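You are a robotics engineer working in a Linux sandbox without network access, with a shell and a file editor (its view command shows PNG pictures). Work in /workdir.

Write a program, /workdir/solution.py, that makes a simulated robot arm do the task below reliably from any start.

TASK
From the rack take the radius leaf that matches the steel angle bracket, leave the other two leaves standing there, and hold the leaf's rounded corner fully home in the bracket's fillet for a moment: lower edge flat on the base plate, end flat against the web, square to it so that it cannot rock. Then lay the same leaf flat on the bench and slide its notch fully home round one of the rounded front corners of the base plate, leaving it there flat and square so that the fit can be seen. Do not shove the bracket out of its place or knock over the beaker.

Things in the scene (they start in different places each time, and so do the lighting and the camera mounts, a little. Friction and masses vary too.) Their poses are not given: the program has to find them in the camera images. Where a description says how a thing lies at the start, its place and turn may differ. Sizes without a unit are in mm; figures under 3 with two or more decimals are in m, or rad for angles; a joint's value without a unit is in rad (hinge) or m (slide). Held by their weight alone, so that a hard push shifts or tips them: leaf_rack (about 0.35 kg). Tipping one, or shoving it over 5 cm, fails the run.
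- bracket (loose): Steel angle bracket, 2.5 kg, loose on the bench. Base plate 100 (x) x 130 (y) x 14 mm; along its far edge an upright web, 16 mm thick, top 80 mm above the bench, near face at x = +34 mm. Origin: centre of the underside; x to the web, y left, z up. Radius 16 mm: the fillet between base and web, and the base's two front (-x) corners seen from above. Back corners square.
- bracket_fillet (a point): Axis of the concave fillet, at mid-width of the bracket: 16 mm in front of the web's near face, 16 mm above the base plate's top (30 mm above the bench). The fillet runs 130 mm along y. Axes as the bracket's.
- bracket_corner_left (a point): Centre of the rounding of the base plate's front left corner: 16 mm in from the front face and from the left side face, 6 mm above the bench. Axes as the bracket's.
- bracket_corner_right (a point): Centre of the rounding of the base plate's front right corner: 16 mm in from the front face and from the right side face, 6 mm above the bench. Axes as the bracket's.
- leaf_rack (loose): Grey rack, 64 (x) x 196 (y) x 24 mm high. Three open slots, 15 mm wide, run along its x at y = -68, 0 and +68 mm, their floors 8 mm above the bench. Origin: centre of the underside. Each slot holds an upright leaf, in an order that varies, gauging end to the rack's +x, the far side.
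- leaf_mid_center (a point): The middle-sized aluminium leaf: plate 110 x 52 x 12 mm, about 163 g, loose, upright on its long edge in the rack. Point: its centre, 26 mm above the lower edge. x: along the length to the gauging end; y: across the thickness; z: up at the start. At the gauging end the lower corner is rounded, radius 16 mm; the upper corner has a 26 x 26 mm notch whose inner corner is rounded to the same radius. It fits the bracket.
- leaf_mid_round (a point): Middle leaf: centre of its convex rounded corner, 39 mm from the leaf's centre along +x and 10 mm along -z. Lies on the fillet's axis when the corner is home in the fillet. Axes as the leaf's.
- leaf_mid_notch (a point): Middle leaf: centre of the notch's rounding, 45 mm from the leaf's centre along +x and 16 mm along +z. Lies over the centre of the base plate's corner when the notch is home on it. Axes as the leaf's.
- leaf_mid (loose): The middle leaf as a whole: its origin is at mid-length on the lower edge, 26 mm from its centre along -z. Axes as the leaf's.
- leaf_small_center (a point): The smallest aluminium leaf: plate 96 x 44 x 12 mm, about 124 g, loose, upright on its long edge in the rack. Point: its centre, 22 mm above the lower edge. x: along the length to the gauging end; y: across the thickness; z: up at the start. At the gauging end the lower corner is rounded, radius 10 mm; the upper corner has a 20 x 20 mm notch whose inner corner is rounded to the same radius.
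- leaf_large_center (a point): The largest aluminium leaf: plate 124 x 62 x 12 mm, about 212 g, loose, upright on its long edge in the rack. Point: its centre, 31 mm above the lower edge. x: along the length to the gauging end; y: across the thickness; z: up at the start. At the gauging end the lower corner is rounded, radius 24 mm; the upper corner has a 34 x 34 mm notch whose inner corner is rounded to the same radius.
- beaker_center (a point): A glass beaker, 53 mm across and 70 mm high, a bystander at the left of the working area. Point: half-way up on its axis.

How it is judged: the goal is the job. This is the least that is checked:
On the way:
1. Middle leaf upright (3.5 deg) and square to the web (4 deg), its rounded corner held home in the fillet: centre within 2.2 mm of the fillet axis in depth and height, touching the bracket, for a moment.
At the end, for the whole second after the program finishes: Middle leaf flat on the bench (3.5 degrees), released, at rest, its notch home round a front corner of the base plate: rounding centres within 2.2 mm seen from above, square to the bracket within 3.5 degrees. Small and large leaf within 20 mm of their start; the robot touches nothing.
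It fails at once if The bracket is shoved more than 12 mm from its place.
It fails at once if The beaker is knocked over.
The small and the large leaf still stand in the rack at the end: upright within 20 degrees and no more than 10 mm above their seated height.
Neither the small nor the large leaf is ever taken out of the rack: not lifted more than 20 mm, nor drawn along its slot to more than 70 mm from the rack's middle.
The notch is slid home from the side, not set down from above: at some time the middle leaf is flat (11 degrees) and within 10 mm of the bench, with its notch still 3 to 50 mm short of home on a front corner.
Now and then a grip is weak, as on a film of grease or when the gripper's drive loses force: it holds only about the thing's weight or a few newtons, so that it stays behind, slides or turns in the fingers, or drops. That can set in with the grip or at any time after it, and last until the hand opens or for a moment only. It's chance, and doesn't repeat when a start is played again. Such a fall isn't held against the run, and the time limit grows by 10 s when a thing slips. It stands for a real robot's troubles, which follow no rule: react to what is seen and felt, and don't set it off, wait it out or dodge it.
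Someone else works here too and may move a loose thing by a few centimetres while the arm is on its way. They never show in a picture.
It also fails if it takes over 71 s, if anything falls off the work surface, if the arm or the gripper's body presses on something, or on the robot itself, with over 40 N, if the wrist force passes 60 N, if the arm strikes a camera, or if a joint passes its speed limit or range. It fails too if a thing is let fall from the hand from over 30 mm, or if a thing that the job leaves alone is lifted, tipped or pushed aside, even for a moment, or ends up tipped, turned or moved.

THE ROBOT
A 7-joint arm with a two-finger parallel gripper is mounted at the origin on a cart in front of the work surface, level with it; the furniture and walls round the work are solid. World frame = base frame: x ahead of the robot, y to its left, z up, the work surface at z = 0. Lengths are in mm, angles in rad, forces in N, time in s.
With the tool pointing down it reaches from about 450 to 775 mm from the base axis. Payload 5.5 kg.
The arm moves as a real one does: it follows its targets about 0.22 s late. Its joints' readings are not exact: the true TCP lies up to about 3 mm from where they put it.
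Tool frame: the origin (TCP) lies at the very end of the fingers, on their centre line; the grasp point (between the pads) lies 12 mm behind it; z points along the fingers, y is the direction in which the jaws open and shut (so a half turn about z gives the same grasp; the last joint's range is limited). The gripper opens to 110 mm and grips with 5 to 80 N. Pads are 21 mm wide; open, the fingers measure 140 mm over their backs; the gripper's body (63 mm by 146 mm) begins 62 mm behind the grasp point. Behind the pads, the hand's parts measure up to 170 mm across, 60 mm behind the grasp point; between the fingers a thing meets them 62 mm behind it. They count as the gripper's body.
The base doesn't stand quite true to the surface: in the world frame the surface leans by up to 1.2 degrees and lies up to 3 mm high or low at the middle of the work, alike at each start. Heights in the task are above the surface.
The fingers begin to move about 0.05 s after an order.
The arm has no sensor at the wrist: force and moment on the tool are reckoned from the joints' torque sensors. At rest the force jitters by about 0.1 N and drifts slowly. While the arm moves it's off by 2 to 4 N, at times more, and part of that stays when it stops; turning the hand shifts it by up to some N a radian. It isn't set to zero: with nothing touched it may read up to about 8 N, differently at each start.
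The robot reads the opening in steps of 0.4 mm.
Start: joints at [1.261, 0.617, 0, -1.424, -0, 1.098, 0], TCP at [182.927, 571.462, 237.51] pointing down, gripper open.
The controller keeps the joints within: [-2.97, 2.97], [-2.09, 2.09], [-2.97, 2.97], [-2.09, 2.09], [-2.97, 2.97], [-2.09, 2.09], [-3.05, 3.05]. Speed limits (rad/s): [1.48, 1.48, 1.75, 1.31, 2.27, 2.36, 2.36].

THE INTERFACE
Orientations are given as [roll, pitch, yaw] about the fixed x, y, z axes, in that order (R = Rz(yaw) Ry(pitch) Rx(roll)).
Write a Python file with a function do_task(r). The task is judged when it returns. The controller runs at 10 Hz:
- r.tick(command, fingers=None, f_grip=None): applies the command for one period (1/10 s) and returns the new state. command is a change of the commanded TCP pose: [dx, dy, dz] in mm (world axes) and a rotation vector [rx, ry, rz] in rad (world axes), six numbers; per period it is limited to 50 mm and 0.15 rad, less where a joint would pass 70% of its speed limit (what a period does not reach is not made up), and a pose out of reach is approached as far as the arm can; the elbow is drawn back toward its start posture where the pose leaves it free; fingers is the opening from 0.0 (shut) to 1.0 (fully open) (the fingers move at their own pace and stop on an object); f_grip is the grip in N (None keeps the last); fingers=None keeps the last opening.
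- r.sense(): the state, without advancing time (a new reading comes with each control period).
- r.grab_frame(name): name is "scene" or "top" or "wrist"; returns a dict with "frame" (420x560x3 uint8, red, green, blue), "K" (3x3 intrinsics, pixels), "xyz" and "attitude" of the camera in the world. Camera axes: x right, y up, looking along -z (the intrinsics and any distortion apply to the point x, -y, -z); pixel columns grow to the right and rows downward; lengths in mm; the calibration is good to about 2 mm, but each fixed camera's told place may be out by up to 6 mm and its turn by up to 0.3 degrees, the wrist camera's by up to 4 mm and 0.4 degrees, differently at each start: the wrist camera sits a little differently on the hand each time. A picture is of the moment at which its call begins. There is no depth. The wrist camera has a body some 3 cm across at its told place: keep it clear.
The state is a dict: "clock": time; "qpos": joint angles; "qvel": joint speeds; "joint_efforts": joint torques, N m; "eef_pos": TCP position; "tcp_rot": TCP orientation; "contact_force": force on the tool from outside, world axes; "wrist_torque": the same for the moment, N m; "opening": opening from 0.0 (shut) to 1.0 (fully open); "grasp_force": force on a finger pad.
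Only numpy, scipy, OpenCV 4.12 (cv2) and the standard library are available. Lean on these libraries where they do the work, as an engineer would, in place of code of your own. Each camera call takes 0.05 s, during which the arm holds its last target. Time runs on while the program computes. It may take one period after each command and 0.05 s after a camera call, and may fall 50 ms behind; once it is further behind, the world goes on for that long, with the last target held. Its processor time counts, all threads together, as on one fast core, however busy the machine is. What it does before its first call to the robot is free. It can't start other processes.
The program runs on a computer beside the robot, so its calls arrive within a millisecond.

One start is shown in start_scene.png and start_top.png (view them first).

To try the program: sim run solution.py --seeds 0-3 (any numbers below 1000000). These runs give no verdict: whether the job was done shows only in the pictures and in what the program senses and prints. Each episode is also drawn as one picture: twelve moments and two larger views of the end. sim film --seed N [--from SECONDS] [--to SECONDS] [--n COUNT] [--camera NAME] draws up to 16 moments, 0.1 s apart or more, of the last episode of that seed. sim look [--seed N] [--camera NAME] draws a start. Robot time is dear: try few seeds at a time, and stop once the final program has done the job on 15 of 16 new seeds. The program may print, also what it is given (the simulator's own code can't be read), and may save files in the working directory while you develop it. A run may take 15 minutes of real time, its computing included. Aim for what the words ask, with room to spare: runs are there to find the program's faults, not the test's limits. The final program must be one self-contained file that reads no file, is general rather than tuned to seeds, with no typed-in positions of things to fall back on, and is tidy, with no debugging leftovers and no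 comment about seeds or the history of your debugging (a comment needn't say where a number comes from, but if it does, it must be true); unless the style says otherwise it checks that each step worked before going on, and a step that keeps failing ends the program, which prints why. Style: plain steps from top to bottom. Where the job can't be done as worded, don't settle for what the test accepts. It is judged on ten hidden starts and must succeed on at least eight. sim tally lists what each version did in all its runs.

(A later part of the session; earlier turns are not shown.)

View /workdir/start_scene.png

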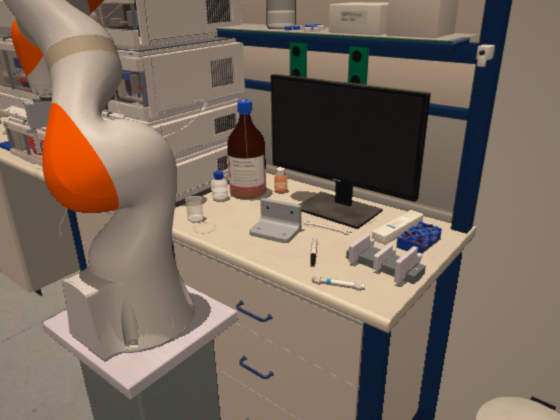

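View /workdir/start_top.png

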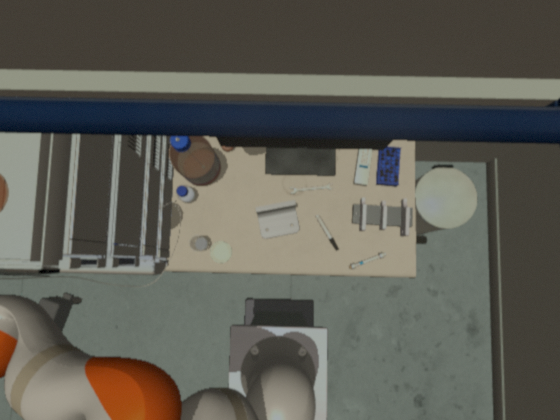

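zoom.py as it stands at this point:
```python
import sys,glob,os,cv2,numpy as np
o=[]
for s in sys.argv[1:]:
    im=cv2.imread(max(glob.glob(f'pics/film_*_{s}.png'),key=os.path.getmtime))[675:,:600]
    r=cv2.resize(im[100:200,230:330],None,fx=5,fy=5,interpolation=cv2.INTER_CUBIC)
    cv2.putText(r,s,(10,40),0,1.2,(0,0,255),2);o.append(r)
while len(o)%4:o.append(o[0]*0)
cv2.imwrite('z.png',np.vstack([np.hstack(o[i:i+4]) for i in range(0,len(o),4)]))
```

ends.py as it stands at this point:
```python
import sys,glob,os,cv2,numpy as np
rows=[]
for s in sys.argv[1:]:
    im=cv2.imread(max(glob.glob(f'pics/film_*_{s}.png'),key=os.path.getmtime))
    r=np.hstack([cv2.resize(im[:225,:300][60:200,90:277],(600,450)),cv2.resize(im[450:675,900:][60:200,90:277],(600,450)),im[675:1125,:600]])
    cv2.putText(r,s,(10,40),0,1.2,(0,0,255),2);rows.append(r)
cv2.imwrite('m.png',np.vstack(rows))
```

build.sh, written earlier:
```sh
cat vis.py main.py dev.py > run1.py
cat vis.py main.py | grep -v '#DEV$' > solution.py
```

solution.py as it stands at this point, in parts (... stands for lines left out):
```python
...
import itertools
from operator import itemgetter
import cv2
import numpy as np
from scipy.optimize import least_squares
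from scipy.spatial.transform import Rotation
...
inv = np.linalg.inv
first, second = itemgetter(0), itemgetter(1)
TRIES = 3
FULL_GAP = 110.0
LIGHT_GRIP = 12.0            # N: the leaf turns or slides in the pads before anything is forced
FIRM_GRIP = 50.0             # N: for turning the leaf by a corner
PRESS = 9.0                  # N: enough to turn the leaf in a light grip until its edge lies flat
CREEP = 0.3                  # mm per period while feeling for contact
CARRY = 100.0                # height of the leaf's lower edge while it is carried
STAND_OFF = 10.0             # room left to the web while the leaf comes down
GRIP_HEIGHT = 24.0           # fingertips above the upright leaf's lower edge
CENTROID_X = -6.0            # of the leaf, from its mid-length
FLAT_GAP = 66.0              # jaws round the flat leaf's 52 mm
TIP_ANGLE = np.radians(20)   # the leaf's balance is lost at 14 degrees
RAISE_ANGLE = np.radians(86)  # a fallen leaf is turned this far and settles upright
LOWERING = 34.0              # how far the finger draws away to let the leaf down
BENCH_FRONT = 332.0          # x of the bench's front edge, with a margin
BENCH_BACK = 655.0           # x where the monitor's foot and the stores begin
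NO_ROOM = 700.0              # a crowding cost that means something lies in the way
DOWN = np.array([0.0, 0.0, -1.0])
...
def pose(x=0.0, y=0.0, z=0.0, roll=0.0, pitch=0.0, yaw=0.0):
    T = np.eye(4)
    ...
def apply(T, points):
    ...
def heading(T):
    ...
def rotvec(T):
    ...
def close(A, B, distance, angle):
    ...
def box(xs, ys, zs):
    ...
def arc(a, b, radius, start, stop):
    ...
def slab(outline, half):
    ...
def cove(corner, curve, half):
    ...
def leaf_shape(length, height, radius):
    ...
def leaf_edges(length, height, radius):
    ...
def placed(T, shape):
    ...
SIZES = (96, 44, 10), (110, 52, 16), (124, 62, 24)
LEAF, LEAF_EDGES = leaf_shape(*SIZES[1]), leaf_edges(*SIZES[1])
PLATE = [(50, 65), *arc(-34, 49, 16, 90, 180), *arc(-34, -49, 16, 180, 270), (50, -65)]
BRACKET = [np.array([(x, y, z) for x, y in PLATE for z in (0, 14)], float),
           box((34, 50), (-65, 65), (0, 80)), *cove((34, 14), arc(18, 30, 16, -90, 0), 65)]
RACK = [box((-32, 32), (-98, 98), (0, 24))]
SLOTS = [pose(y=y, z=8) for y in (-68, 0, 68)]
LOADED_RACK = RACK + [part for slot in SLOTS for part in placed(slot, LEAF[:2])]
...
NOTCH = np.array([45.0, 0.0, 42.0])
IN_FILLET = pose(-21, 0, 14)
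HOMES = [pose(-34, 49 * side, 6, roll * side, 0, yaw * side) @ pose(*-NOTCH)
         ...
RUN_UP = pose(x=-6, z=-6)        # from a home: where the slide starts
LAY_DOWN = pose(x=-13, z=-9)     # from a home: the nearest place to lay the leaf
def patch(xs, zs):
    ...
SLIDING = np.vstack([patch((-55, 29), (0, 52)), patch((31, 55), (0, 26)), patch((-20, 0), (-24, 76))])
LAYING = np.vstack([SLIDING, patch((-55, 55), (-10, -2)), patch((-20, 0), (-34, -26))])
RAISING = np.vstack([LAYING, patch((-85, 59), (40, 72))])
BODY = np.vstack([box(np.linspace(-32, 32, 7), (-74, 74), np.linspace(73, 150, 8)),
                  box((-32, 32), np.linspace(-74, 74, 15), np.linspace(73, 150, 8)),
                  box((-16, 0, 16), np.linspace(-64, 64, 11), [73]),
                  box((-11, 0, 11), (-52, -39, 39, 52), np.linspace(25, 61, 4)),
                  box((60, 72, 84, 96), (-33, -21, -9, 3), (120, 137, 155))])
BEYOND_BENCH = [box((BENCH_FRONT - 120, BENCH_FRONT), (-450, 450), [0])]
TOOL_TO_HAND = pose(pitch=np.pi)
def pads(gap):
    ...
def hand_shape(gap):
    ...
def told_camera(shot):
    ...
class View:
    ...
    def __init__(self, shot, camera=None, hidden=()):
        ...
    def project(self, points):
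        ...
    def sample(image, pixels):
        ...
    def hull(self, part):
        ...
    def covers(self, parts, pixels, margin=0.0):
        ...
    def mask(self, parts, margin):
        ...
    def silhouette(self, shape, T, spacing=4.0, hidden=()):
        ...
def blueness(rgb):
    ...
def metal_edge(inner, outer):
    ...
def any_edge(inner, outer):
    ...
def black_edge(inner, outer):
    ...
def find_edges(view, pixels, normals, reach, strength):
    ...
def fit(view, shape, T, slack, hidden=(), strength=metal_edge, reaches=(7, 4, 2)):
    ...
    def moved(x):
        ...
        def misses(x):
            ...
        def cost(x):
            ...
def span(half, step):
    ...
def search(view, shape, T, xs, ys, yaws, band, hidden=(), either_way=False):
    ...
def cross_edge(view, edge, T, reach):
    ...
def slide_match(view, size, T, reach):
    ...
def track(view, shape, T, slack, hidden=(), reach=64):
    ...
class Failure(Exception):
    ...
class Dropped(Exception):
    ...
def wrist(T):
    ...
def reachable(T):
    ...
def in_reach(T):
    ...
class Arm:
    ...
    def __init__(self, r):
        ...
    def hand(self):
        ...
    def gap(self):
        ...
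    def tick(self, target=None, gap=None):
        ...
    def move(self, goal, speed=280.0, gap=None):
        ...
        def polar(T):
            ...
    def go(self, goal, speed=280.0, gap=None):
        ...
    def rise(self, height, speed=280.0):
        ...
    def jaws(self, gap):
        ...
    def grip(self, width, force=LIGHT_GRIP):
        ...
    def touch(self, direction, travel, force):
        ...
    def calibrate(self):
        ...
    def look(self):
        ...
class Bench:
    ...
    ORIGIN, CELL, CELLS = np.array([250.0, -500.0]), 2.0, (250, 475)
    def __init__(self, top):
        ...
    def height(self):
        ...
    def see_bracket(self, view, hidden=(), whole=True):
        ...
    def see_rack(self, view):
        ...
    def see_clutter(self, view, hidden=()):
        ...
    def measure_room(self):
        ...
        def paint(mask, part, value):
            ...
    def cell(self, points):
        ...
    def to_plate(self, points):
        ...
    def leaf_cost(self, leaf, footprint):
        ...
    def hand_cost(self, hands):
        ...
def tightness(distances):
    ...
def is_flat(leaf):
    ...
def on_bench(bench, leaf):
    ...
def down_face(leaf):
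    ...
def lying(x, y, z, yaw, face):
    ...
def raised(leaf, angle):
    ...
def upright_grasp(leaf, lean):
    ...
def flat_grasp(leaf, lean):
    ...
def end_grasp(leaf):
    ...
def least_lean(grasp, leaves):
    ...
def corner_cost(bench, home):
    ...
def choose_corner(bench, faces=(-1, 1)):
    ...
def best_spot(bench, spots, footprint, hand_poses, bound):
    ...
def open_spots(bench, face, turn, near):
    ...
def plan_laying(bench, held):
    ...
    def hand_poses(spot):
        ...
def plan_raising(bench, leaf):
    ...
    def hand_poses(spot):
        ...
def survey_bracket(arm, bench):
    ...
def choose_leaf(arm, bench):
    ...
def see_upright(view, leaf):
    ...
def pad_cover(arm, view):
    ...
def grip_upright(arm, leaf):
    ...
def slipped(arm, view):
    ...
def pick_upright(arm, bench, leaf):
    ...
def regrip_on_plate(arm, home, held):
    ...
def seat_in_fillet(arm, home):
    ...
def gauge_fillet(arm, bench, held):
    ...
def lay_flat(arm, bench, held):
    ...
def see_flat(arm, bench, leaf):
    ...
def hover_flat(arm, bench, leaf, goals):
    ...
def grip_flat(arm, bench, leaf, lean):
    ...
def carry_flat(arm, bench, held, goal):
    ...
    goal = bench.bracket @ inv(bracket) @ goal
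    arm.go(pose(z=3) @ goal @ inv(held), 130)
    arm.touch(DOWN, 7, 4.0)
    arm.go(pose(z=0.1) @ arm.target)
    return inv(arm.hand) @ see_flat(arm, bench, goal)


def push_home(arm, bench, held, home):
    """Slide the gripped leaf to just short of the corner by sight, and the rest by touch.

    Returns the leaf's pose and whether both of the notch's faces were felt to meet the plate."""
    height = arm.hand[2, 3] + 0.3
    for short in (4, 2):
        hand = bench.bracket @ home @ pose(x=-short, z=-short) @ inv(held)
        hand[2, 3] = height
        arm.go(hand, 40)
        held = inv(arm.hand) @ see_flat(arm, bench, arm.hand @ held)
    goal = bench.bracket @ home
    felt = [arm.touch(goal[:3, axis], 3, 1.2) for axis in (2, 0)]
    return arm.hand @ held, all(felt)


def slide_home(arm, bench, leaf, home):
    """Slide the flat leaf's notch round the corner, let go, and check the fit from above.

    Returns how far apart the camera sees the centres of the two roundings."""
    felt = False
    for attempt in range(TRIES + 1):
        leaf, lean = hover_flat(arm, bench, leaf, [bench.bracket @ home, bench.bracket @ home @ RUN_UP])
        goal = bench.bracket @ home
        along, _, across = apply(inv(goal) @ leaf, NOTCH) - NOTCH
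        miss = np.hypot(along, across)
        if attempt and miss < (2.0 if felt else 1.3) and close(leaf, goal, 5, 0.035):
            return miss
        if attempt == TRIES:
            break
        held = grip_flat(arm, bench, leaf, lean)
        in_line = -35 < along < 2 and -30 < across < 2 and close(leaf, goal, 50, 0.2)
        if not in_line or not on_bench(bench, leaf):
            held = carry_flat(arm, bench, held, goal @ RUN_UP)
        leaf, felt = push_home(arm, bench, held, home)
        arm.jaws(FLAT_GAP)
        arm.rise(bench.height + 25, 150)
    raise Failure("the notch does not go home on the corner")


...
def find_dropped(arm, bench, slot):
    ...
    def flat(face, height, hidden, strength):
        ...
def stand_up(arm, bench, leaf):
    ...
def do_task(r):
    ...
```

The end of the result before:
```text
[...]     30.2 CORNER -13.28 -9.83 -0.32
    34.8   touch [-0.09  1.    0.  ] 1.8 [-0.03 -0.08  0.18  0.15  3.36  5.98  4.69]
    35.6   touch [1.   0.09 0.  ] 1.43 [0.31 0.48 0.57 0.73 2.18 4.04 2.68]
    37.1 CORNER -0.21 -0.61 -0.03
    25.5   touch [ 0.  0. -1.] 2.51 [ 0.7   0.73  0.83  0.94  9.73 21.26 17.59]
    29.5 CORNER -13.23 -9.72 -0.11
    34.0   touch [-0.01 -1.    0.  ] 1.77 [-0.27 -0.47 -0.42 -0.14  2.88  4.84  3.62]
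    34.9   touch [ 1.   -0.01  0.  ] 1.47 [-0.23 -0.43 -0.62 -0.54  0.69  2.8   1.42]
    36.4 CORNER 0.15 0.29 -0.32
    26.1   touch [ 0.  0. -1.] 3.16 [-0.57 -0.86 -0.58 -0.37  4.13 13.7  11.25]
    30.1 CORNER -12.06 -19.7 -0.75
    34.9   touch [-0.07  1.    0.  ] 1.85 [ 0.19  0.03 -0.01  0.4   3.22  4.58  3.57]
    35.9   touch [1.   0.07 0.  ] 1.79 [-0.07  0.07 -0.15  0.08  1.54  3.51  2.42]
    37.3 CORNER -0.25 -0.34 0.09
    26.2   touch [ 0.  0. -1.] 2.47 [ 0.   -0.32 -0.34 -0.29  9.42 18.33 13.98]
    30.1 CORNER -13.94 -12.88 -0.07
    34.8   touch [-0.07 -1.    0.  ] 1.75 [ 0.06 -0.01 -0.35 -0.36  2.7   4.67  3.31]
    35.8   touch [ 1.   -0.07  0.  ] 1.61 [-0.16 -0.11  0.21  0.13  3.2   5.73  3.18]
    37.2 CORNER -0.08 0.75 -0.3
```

```bash
cd /workdir && python3 - <<'E'
s=open('main.py').read()
def rep(a,b):
    global s
    assert s.count(a)==1,(s.count(a),a)
    s=s.replace(a,b)
rep('''    goal = bench.bracket @ home
    felt = [arm.touch(goal[:3, axis], 3, 1.2) for axis in (2, 0)]
    return arm.hand @ held, all(felt)
''','''    goal, felt = bench.bracket @ home, {}
    for axis in (2, 0):
        for _ in range(TRIES):
            met = arm.touch(goal[:3, axis], 3, 1.2)
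            # Resistance well short of home is only the leaf rubbing on the bench or on the plate.
            felt[axis] = met and notch_offset(arm.hand @ held, goal)[axis] > -0.9
            if felt[axis] or not met:
                break
    return arm.hand @ held, all(felt.values())
''')
rep('''def push_home(''','''def notch_offset(leaf, goal):
    """Where the notch is along the goal's axes: negative is short of home."""
    return apply(inv(goal) @ leaf, NOTCH) - NOTCH


def push_home(''')
rep("apply(inv(goal) @ leaf, NOTCH) - NOTCH\n        miss","notch_offset(leaf, goal)\n        miss")
rep("    felt = False\n    for attempt","    times_felt = 0\n    for attempt")
rep("(2.0 if felt else 1.3)","(2.0 if times_felt > 1 else 1.3)")
rep('''        leaf, felt = push_home(arm, bench, held, home)
''','''        leaf, felt = push_home(arm, bench, held, home)
        times_felt += felt
''')
rep('''    Returns how far apart the camera sees the centres of the two roundings."""''','''    Returns how far apart the camera sees the centres of the two roundings. A doubtful fit is
    pushed home again; the camera is allowed more error once the contact has been felt twice."""''')
open('main.py','w').write(s)
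E
sh build.sh; sim run run1.py --seeds 205,211 > o3.txt || true; grep -E "^seed|touch|CORNER|Done|Stop|The " o3.txt | cut -c1-140; python3 zoom.py 205 211
```

View /workdir/z.png

```text
seed 205: ran (43.2 s, 0.4 s of it while the program computed)
    16.4   touch [ 0.  0. -1.] 4.4 [ 0.25  0.06 -0.24  6.88 21.72 25.65 18.2 ]
    18.2   touch [ 0.97 -0.23  0.  ] 3.32 [-0.4  -0.71 -0.76 -0.82  2.6   4.59  2.25]
    18.7   touch [ 0.  0. -1.] 0.21 [ 0.   -0.36  0.05 10.6  21.85 17.51]
    24.9   touch [ 0.  0. -1.] 2.45 [-0.27 -0.48 -0.46 -0.02 12.35 22.47 17.85]
    28.8 CORNER -12.87 -55.58 -0.56
    35.6   touch [ 0.  0. -1.] 3.44 [ 0.65  1.07  1.01  1.12 15.26 25.89 23.32]
    38.1   touch [-0.23 -0.97  0.  ] 1.82 [-0.33 -0.17 -0.18 -0.07  2.65  4.73  3.97]
    39.4   touch [ 0.97 -0.23  0.  ] 2.16 [0.47 0.31 0.48 0.74 4.57 7.1  4.9 ]
    40.8 CORNER -0.42 0.01 0.14
    Done: the fillet is gauged and the notch is home on a front corner, to 0.4 mm.
seed 211: ran (44.14 s, 0.74 s of it while the program computed)
    16.6   touch [ 0.  0. -1.] 4.57 [ 0.32  0.68  0.7   0.79 16.81 27.17 20.27]
    18.8   touch [0.86 0.5  0.  ] 4.42 [-0.12  0.26  0.26  1.91  4.35  6.28  3.8 ]
    19.3   touch [ 0.  0. -1.] 0.19 [ 0.   -0.81 -0.09 13.44 26.04 20.54]
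    26.2   touch [ 0.  0. -1.] 2.87 [ 0.09 -0.02  0.22  0.53  4.46 11.21  9.77]
    30.3 CORNER -33.07 30.76 -0.29
    37.1   touch [ 0.  0. -1.] 3.48 [-0.17 -0.11 -0.42 -0.3  10.71 24.58 19.52]
    39.8   touch [0.86 0.5  0.  ] 1.83 [-0.22 -0.12 -0.05  0.06  1.93  3.89  2.8 ]
    40.2   touch [ 0.5  -0.86  0.  ] 0.27 [0.   0.65 1.34 1.45 0.93]
    41.7 CORNER -1.49 -0.59 -0.1
    Done: the fillet is gauged and the notch is home on a front corner, to 1.6 mm.
seed 205 drawn, picture: /workdir/pics/film_59_205.png
seed 211 drawn, picture: /workdir/pics/film_59_211.png
Traceback (most recent call last):
  File "<stdin>", line 25, in <module>
  File "<stdin>", line 4, in rep
AssertionError: (0, 'apply(inv(goal) @ leaf, NOTCH) - NOTCH\n        miss')
```

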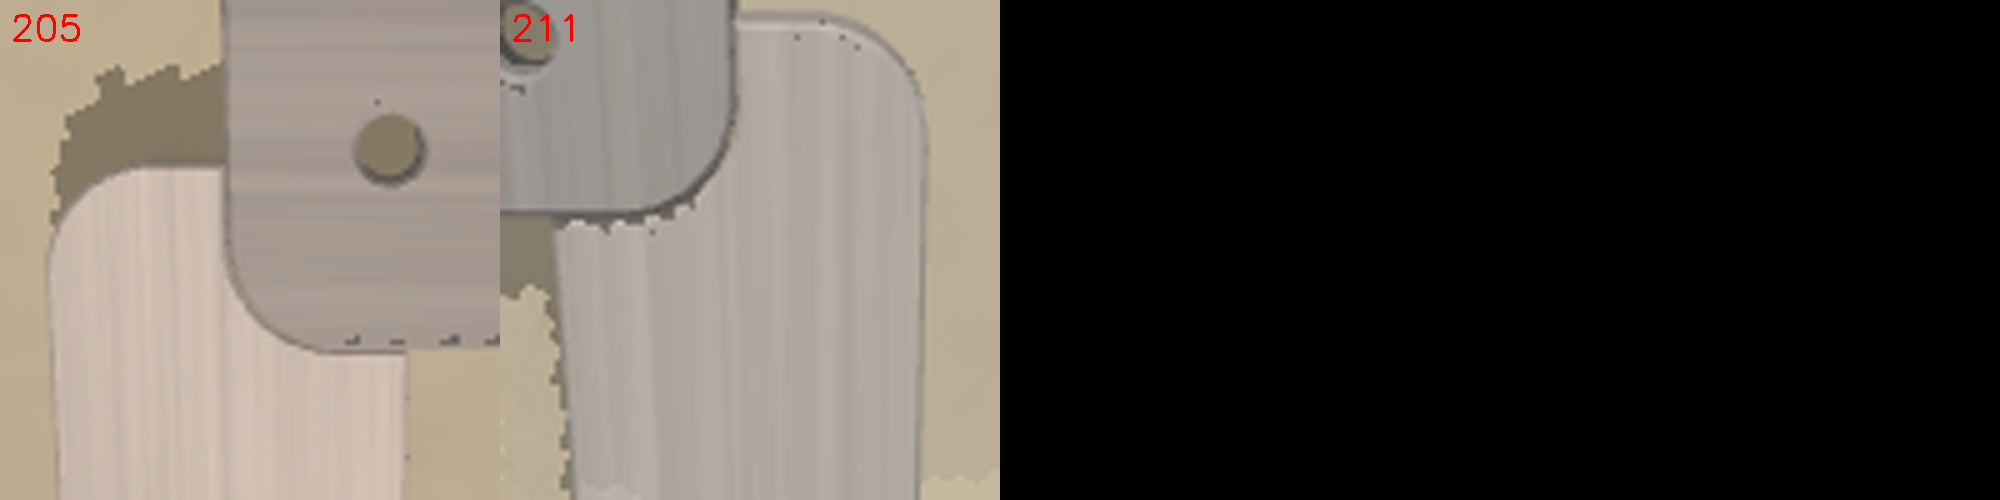

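```bash
cd /workdir && python3 - <<'E' && sh build.sh && sim run run1.py --seeds 211 > o3.txt; grep -E "^seed|touch|CORNER|Done|Stop|The |Error" o3.txt | cut -c1-140; sed -n '/^def notch_offset/,/^# ---/p' solution.py
s=open('main.py').read()
def rep(a,b):
    global s
    assert s.count(a)==1,(s.count(a),a)
    s=s.replace(a,b)
rep("apply(inv(goal) @ leaf, NOTCH) - NOTCH\n","notch_offset(leaf, goal)\n")
rep('''    goal = bench.bracket @ home
    felt = [arm.touch(goal[:3, axis], 3, 1.2) for axis in (2, 0)]
    return arm.hand @ held, all(felt)
''','''    goal, felt = bench.bracket @ home, {}
    for axis in (2, 0):
        for _ in range(TRIES):
            met = arm.touch(goal[:3, axis], 3, 1.2)
            # Resistance well short of home is only the leaf rubbing on the bench or on the plate.
            felt[axis] = met and notch_offset(arm.hand @ held, goal)[axis] > -0.9
            if felt[axis] or not met:
                break
    return arm.hand @ held, all(felt.values())
''')
rep('''def push_home(''','''def notch_offset(leaf, goal):
    """Where the notch is along the goal's axes: negative is short of home."""
    return apply(inv(goal) @ leaf, NOTCH) - NOTCH


def push_home(''')
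rep("    felt = False\n    for attempt","    times_felt = 0\n    for attempt")
rep("(2.0 if felt else 1.3)","(2.0 if times_felt > 1 else 1.3)")
rep('''        leaf, felt = push_home(arm, bench, held, home)
''','''        leaf, felt = push_home(arm, bench, held, home)
        times_felt += felt
''')
rep('''    Returns how far apart the camera sees the centres of the two roundings."""''','''    Returns how far apart the camera sees the centres of the two roundings. A doubtful fit is
    pushed home again; the camera is allowed more error once the contact has been felt twice."""''')
open('main.py','w').write(s)
E
```

```text
seed 211: ran (48.79 s, 0.74 s of it while the program computed)
    The leaf slipped as it was lifted: setting it back.
    21.3   touch [ 0.  0. -1.] 4.85 [-0.18 -0.31 -0.48  6.33 22.4  25.83 17.42]
    23.0   touch [0.86 0.5  0.  ] 2.9 [0.7  0.45 0.52 2.55 5.3  6.99 4.17]
    23.5   touch [ 0.  0. -1.] 0.26 [ 0.   -1.03 -0.23  9.1  21.58 17.49]
    30.3   touch [ 0.  0. -1.] 2.88 [ 0.05  0.27  0.23  0.52  4.05 10.77  9.44]
    34.5 CORNER -33.06 30.72 -0.29
    41.3   touch [ 0.  0. -1.] 3.72 [-0.25 -0.08 -0.3  -0.2  22.01 26.39 18.92]
    43.9   touch [0.87 0.5  0.  ] 1.83 [ 0.06 -0.04 -0.39 -0.44  1.56  3.6   2.81]
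    44.8   touch [ 0.5  -0.87  0.  ] 1.42 [0.95 1.04 1.07 0.87 3.03 5.5  4.16]
    46.4 CORNER -0.46 -0.64 -0.11
    Done: the fillet is gauged and the notch is home on a front corner, to 0.8 mm.
seed 211 drawn, picture: /workdir/pics/film_60_211.png
def notch_offset(leaf, goal):
    """Where the notch is along the goal's axes: negative is short of home."""
    return apply(inv(goal) @ leaf, NOTCH) - NOTCH


def push_home(arm, bench, held, home):
    """Slide the gripped leaf to just short of the corner by sight, and the rest by touch.

    Returns the leaf's pose and whether both of the notch's faces were felt to meet the plate."""
    height = arm.hand[2, 3] + 0.3
    for short in (4, 2):
        hand = bench.bracket @ home @ pose(x=-short, z=-short) @ inv(held)
        hand[2, 3] = height
        arm.go(hand, 40)
        held = inv(arm.hand) @ see_flat(arm, bench, arm.hand @ held)
    goal, felt = bench.bracket @ home, {}
    for axis in (2, 0):
        for _ in range(TRIES):
            met = arm.touch(goal[:3, axis], 3, 1.2)
            # Resistance well short of home is only the leaf rubbing on the bench or on the plate.
            felt[axis] = met and notch_offset(arm.hand @ held, goal)[axis] > -0.9
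            if felt[axis] or not met:
                break
    return arm.hand @ held, all(felt.values())


def slide_home(arm, bench, leaf, home):
    """Slide the flat leaf's notch round the corner, let go, and check the fit from above.

    Returns how far apart the camera sees the centres of the two roundings. A doubtful fit is
    pushed home again; the camera is allowed more error once the contact has been felt twice."""
    times_felt = 0
    for attempt in range(TRIES + 1):
        leaf, lean = hover_flat(arm, bench, leaf, [bench.bracket @ home, bench.bracket @ home @ RUN_UP])
        goal = bench.bracket @ home
        along, _, across = notch_offset(leaf, goal)
        miss = np.hypot(along, across)
        if attempt and miss < (2.0 if times_felt > 1 else 1.3) and close(leaf, goal, 5, 0.035):
            return miss
        if attempt == TRIES:
            break
        held = grip_flat(arm, bench, leaf, lean)
        in_line = -35 < along < 2 and -30 < across < 2 and close(leaf, goal, 50, 0.2)
        if not in_line or not on_bench(bench, leaf):
            held = carry_flat(arm, bench, held, goal @ RUN_UP)
        leaf, felt = push_home(arm, bench, held, home)
        times_felt += felt
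        arm.jaws(FLAT_GAP)
        arm.rise(bench.height + 25, 150)
    raise Failure("the notch does not go home on the corner")


# ---------------------------------------------------------------- if the leaf is dropped
```

```bash
cd /workdir && md5sum solution.py; sim run solution.py --seeds 300-303 | grep -v drawn; python3 ends.py 300 301 302 303
```

View /workdir/m.png

```text
11a8a4da6a830e76302c49c2faaceb4a  solution.py
seed 300: ran (40.23 s, 0.28 s of it while the program computed)
  peaks (forces smoothed over 0.04 s; joint_speed as a share of its limit): {'wrist_N': 22.27, 'joint_speed': 0.66}
  printed:
    Done: the fillet is gauged and the notch is home on a front corner, to 0.9 mm.
seed 301: ran (38.03 s, 0.28 s of it while the program computed)
  peaks (forces smoothed over 0.04 s; joint_speed as a share of its limit): {'wrist_N': 19.77, 'joint_speed': 0.63}
  printed:
    Done: the fillet is gauged and the notch is home on a front corner, to 0.7 mm.
seed 302: ran (15.73 s, 0.58 s of it while the program computed)
  peaks (forces smoothed over 0.04 s; joint_speed as a share of its limit): {'wrist_N': 3.14, 'joint_speed': 0.48}
  printed:
    Stopped: the bracket is not to be seen from above the fillet
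seed 303: ran (39.12 s, 0.27 s of it while the program computed)
  peaks (forces smoothed over 0.04 s; joint_speed as a share of its limit): {'wrist_N': 25.83, 'joint_speed': 0.49}
  printed:
    Done: the fillet is gauged and the notch is home on a front corner, to 1.0 mm.
4 run
```

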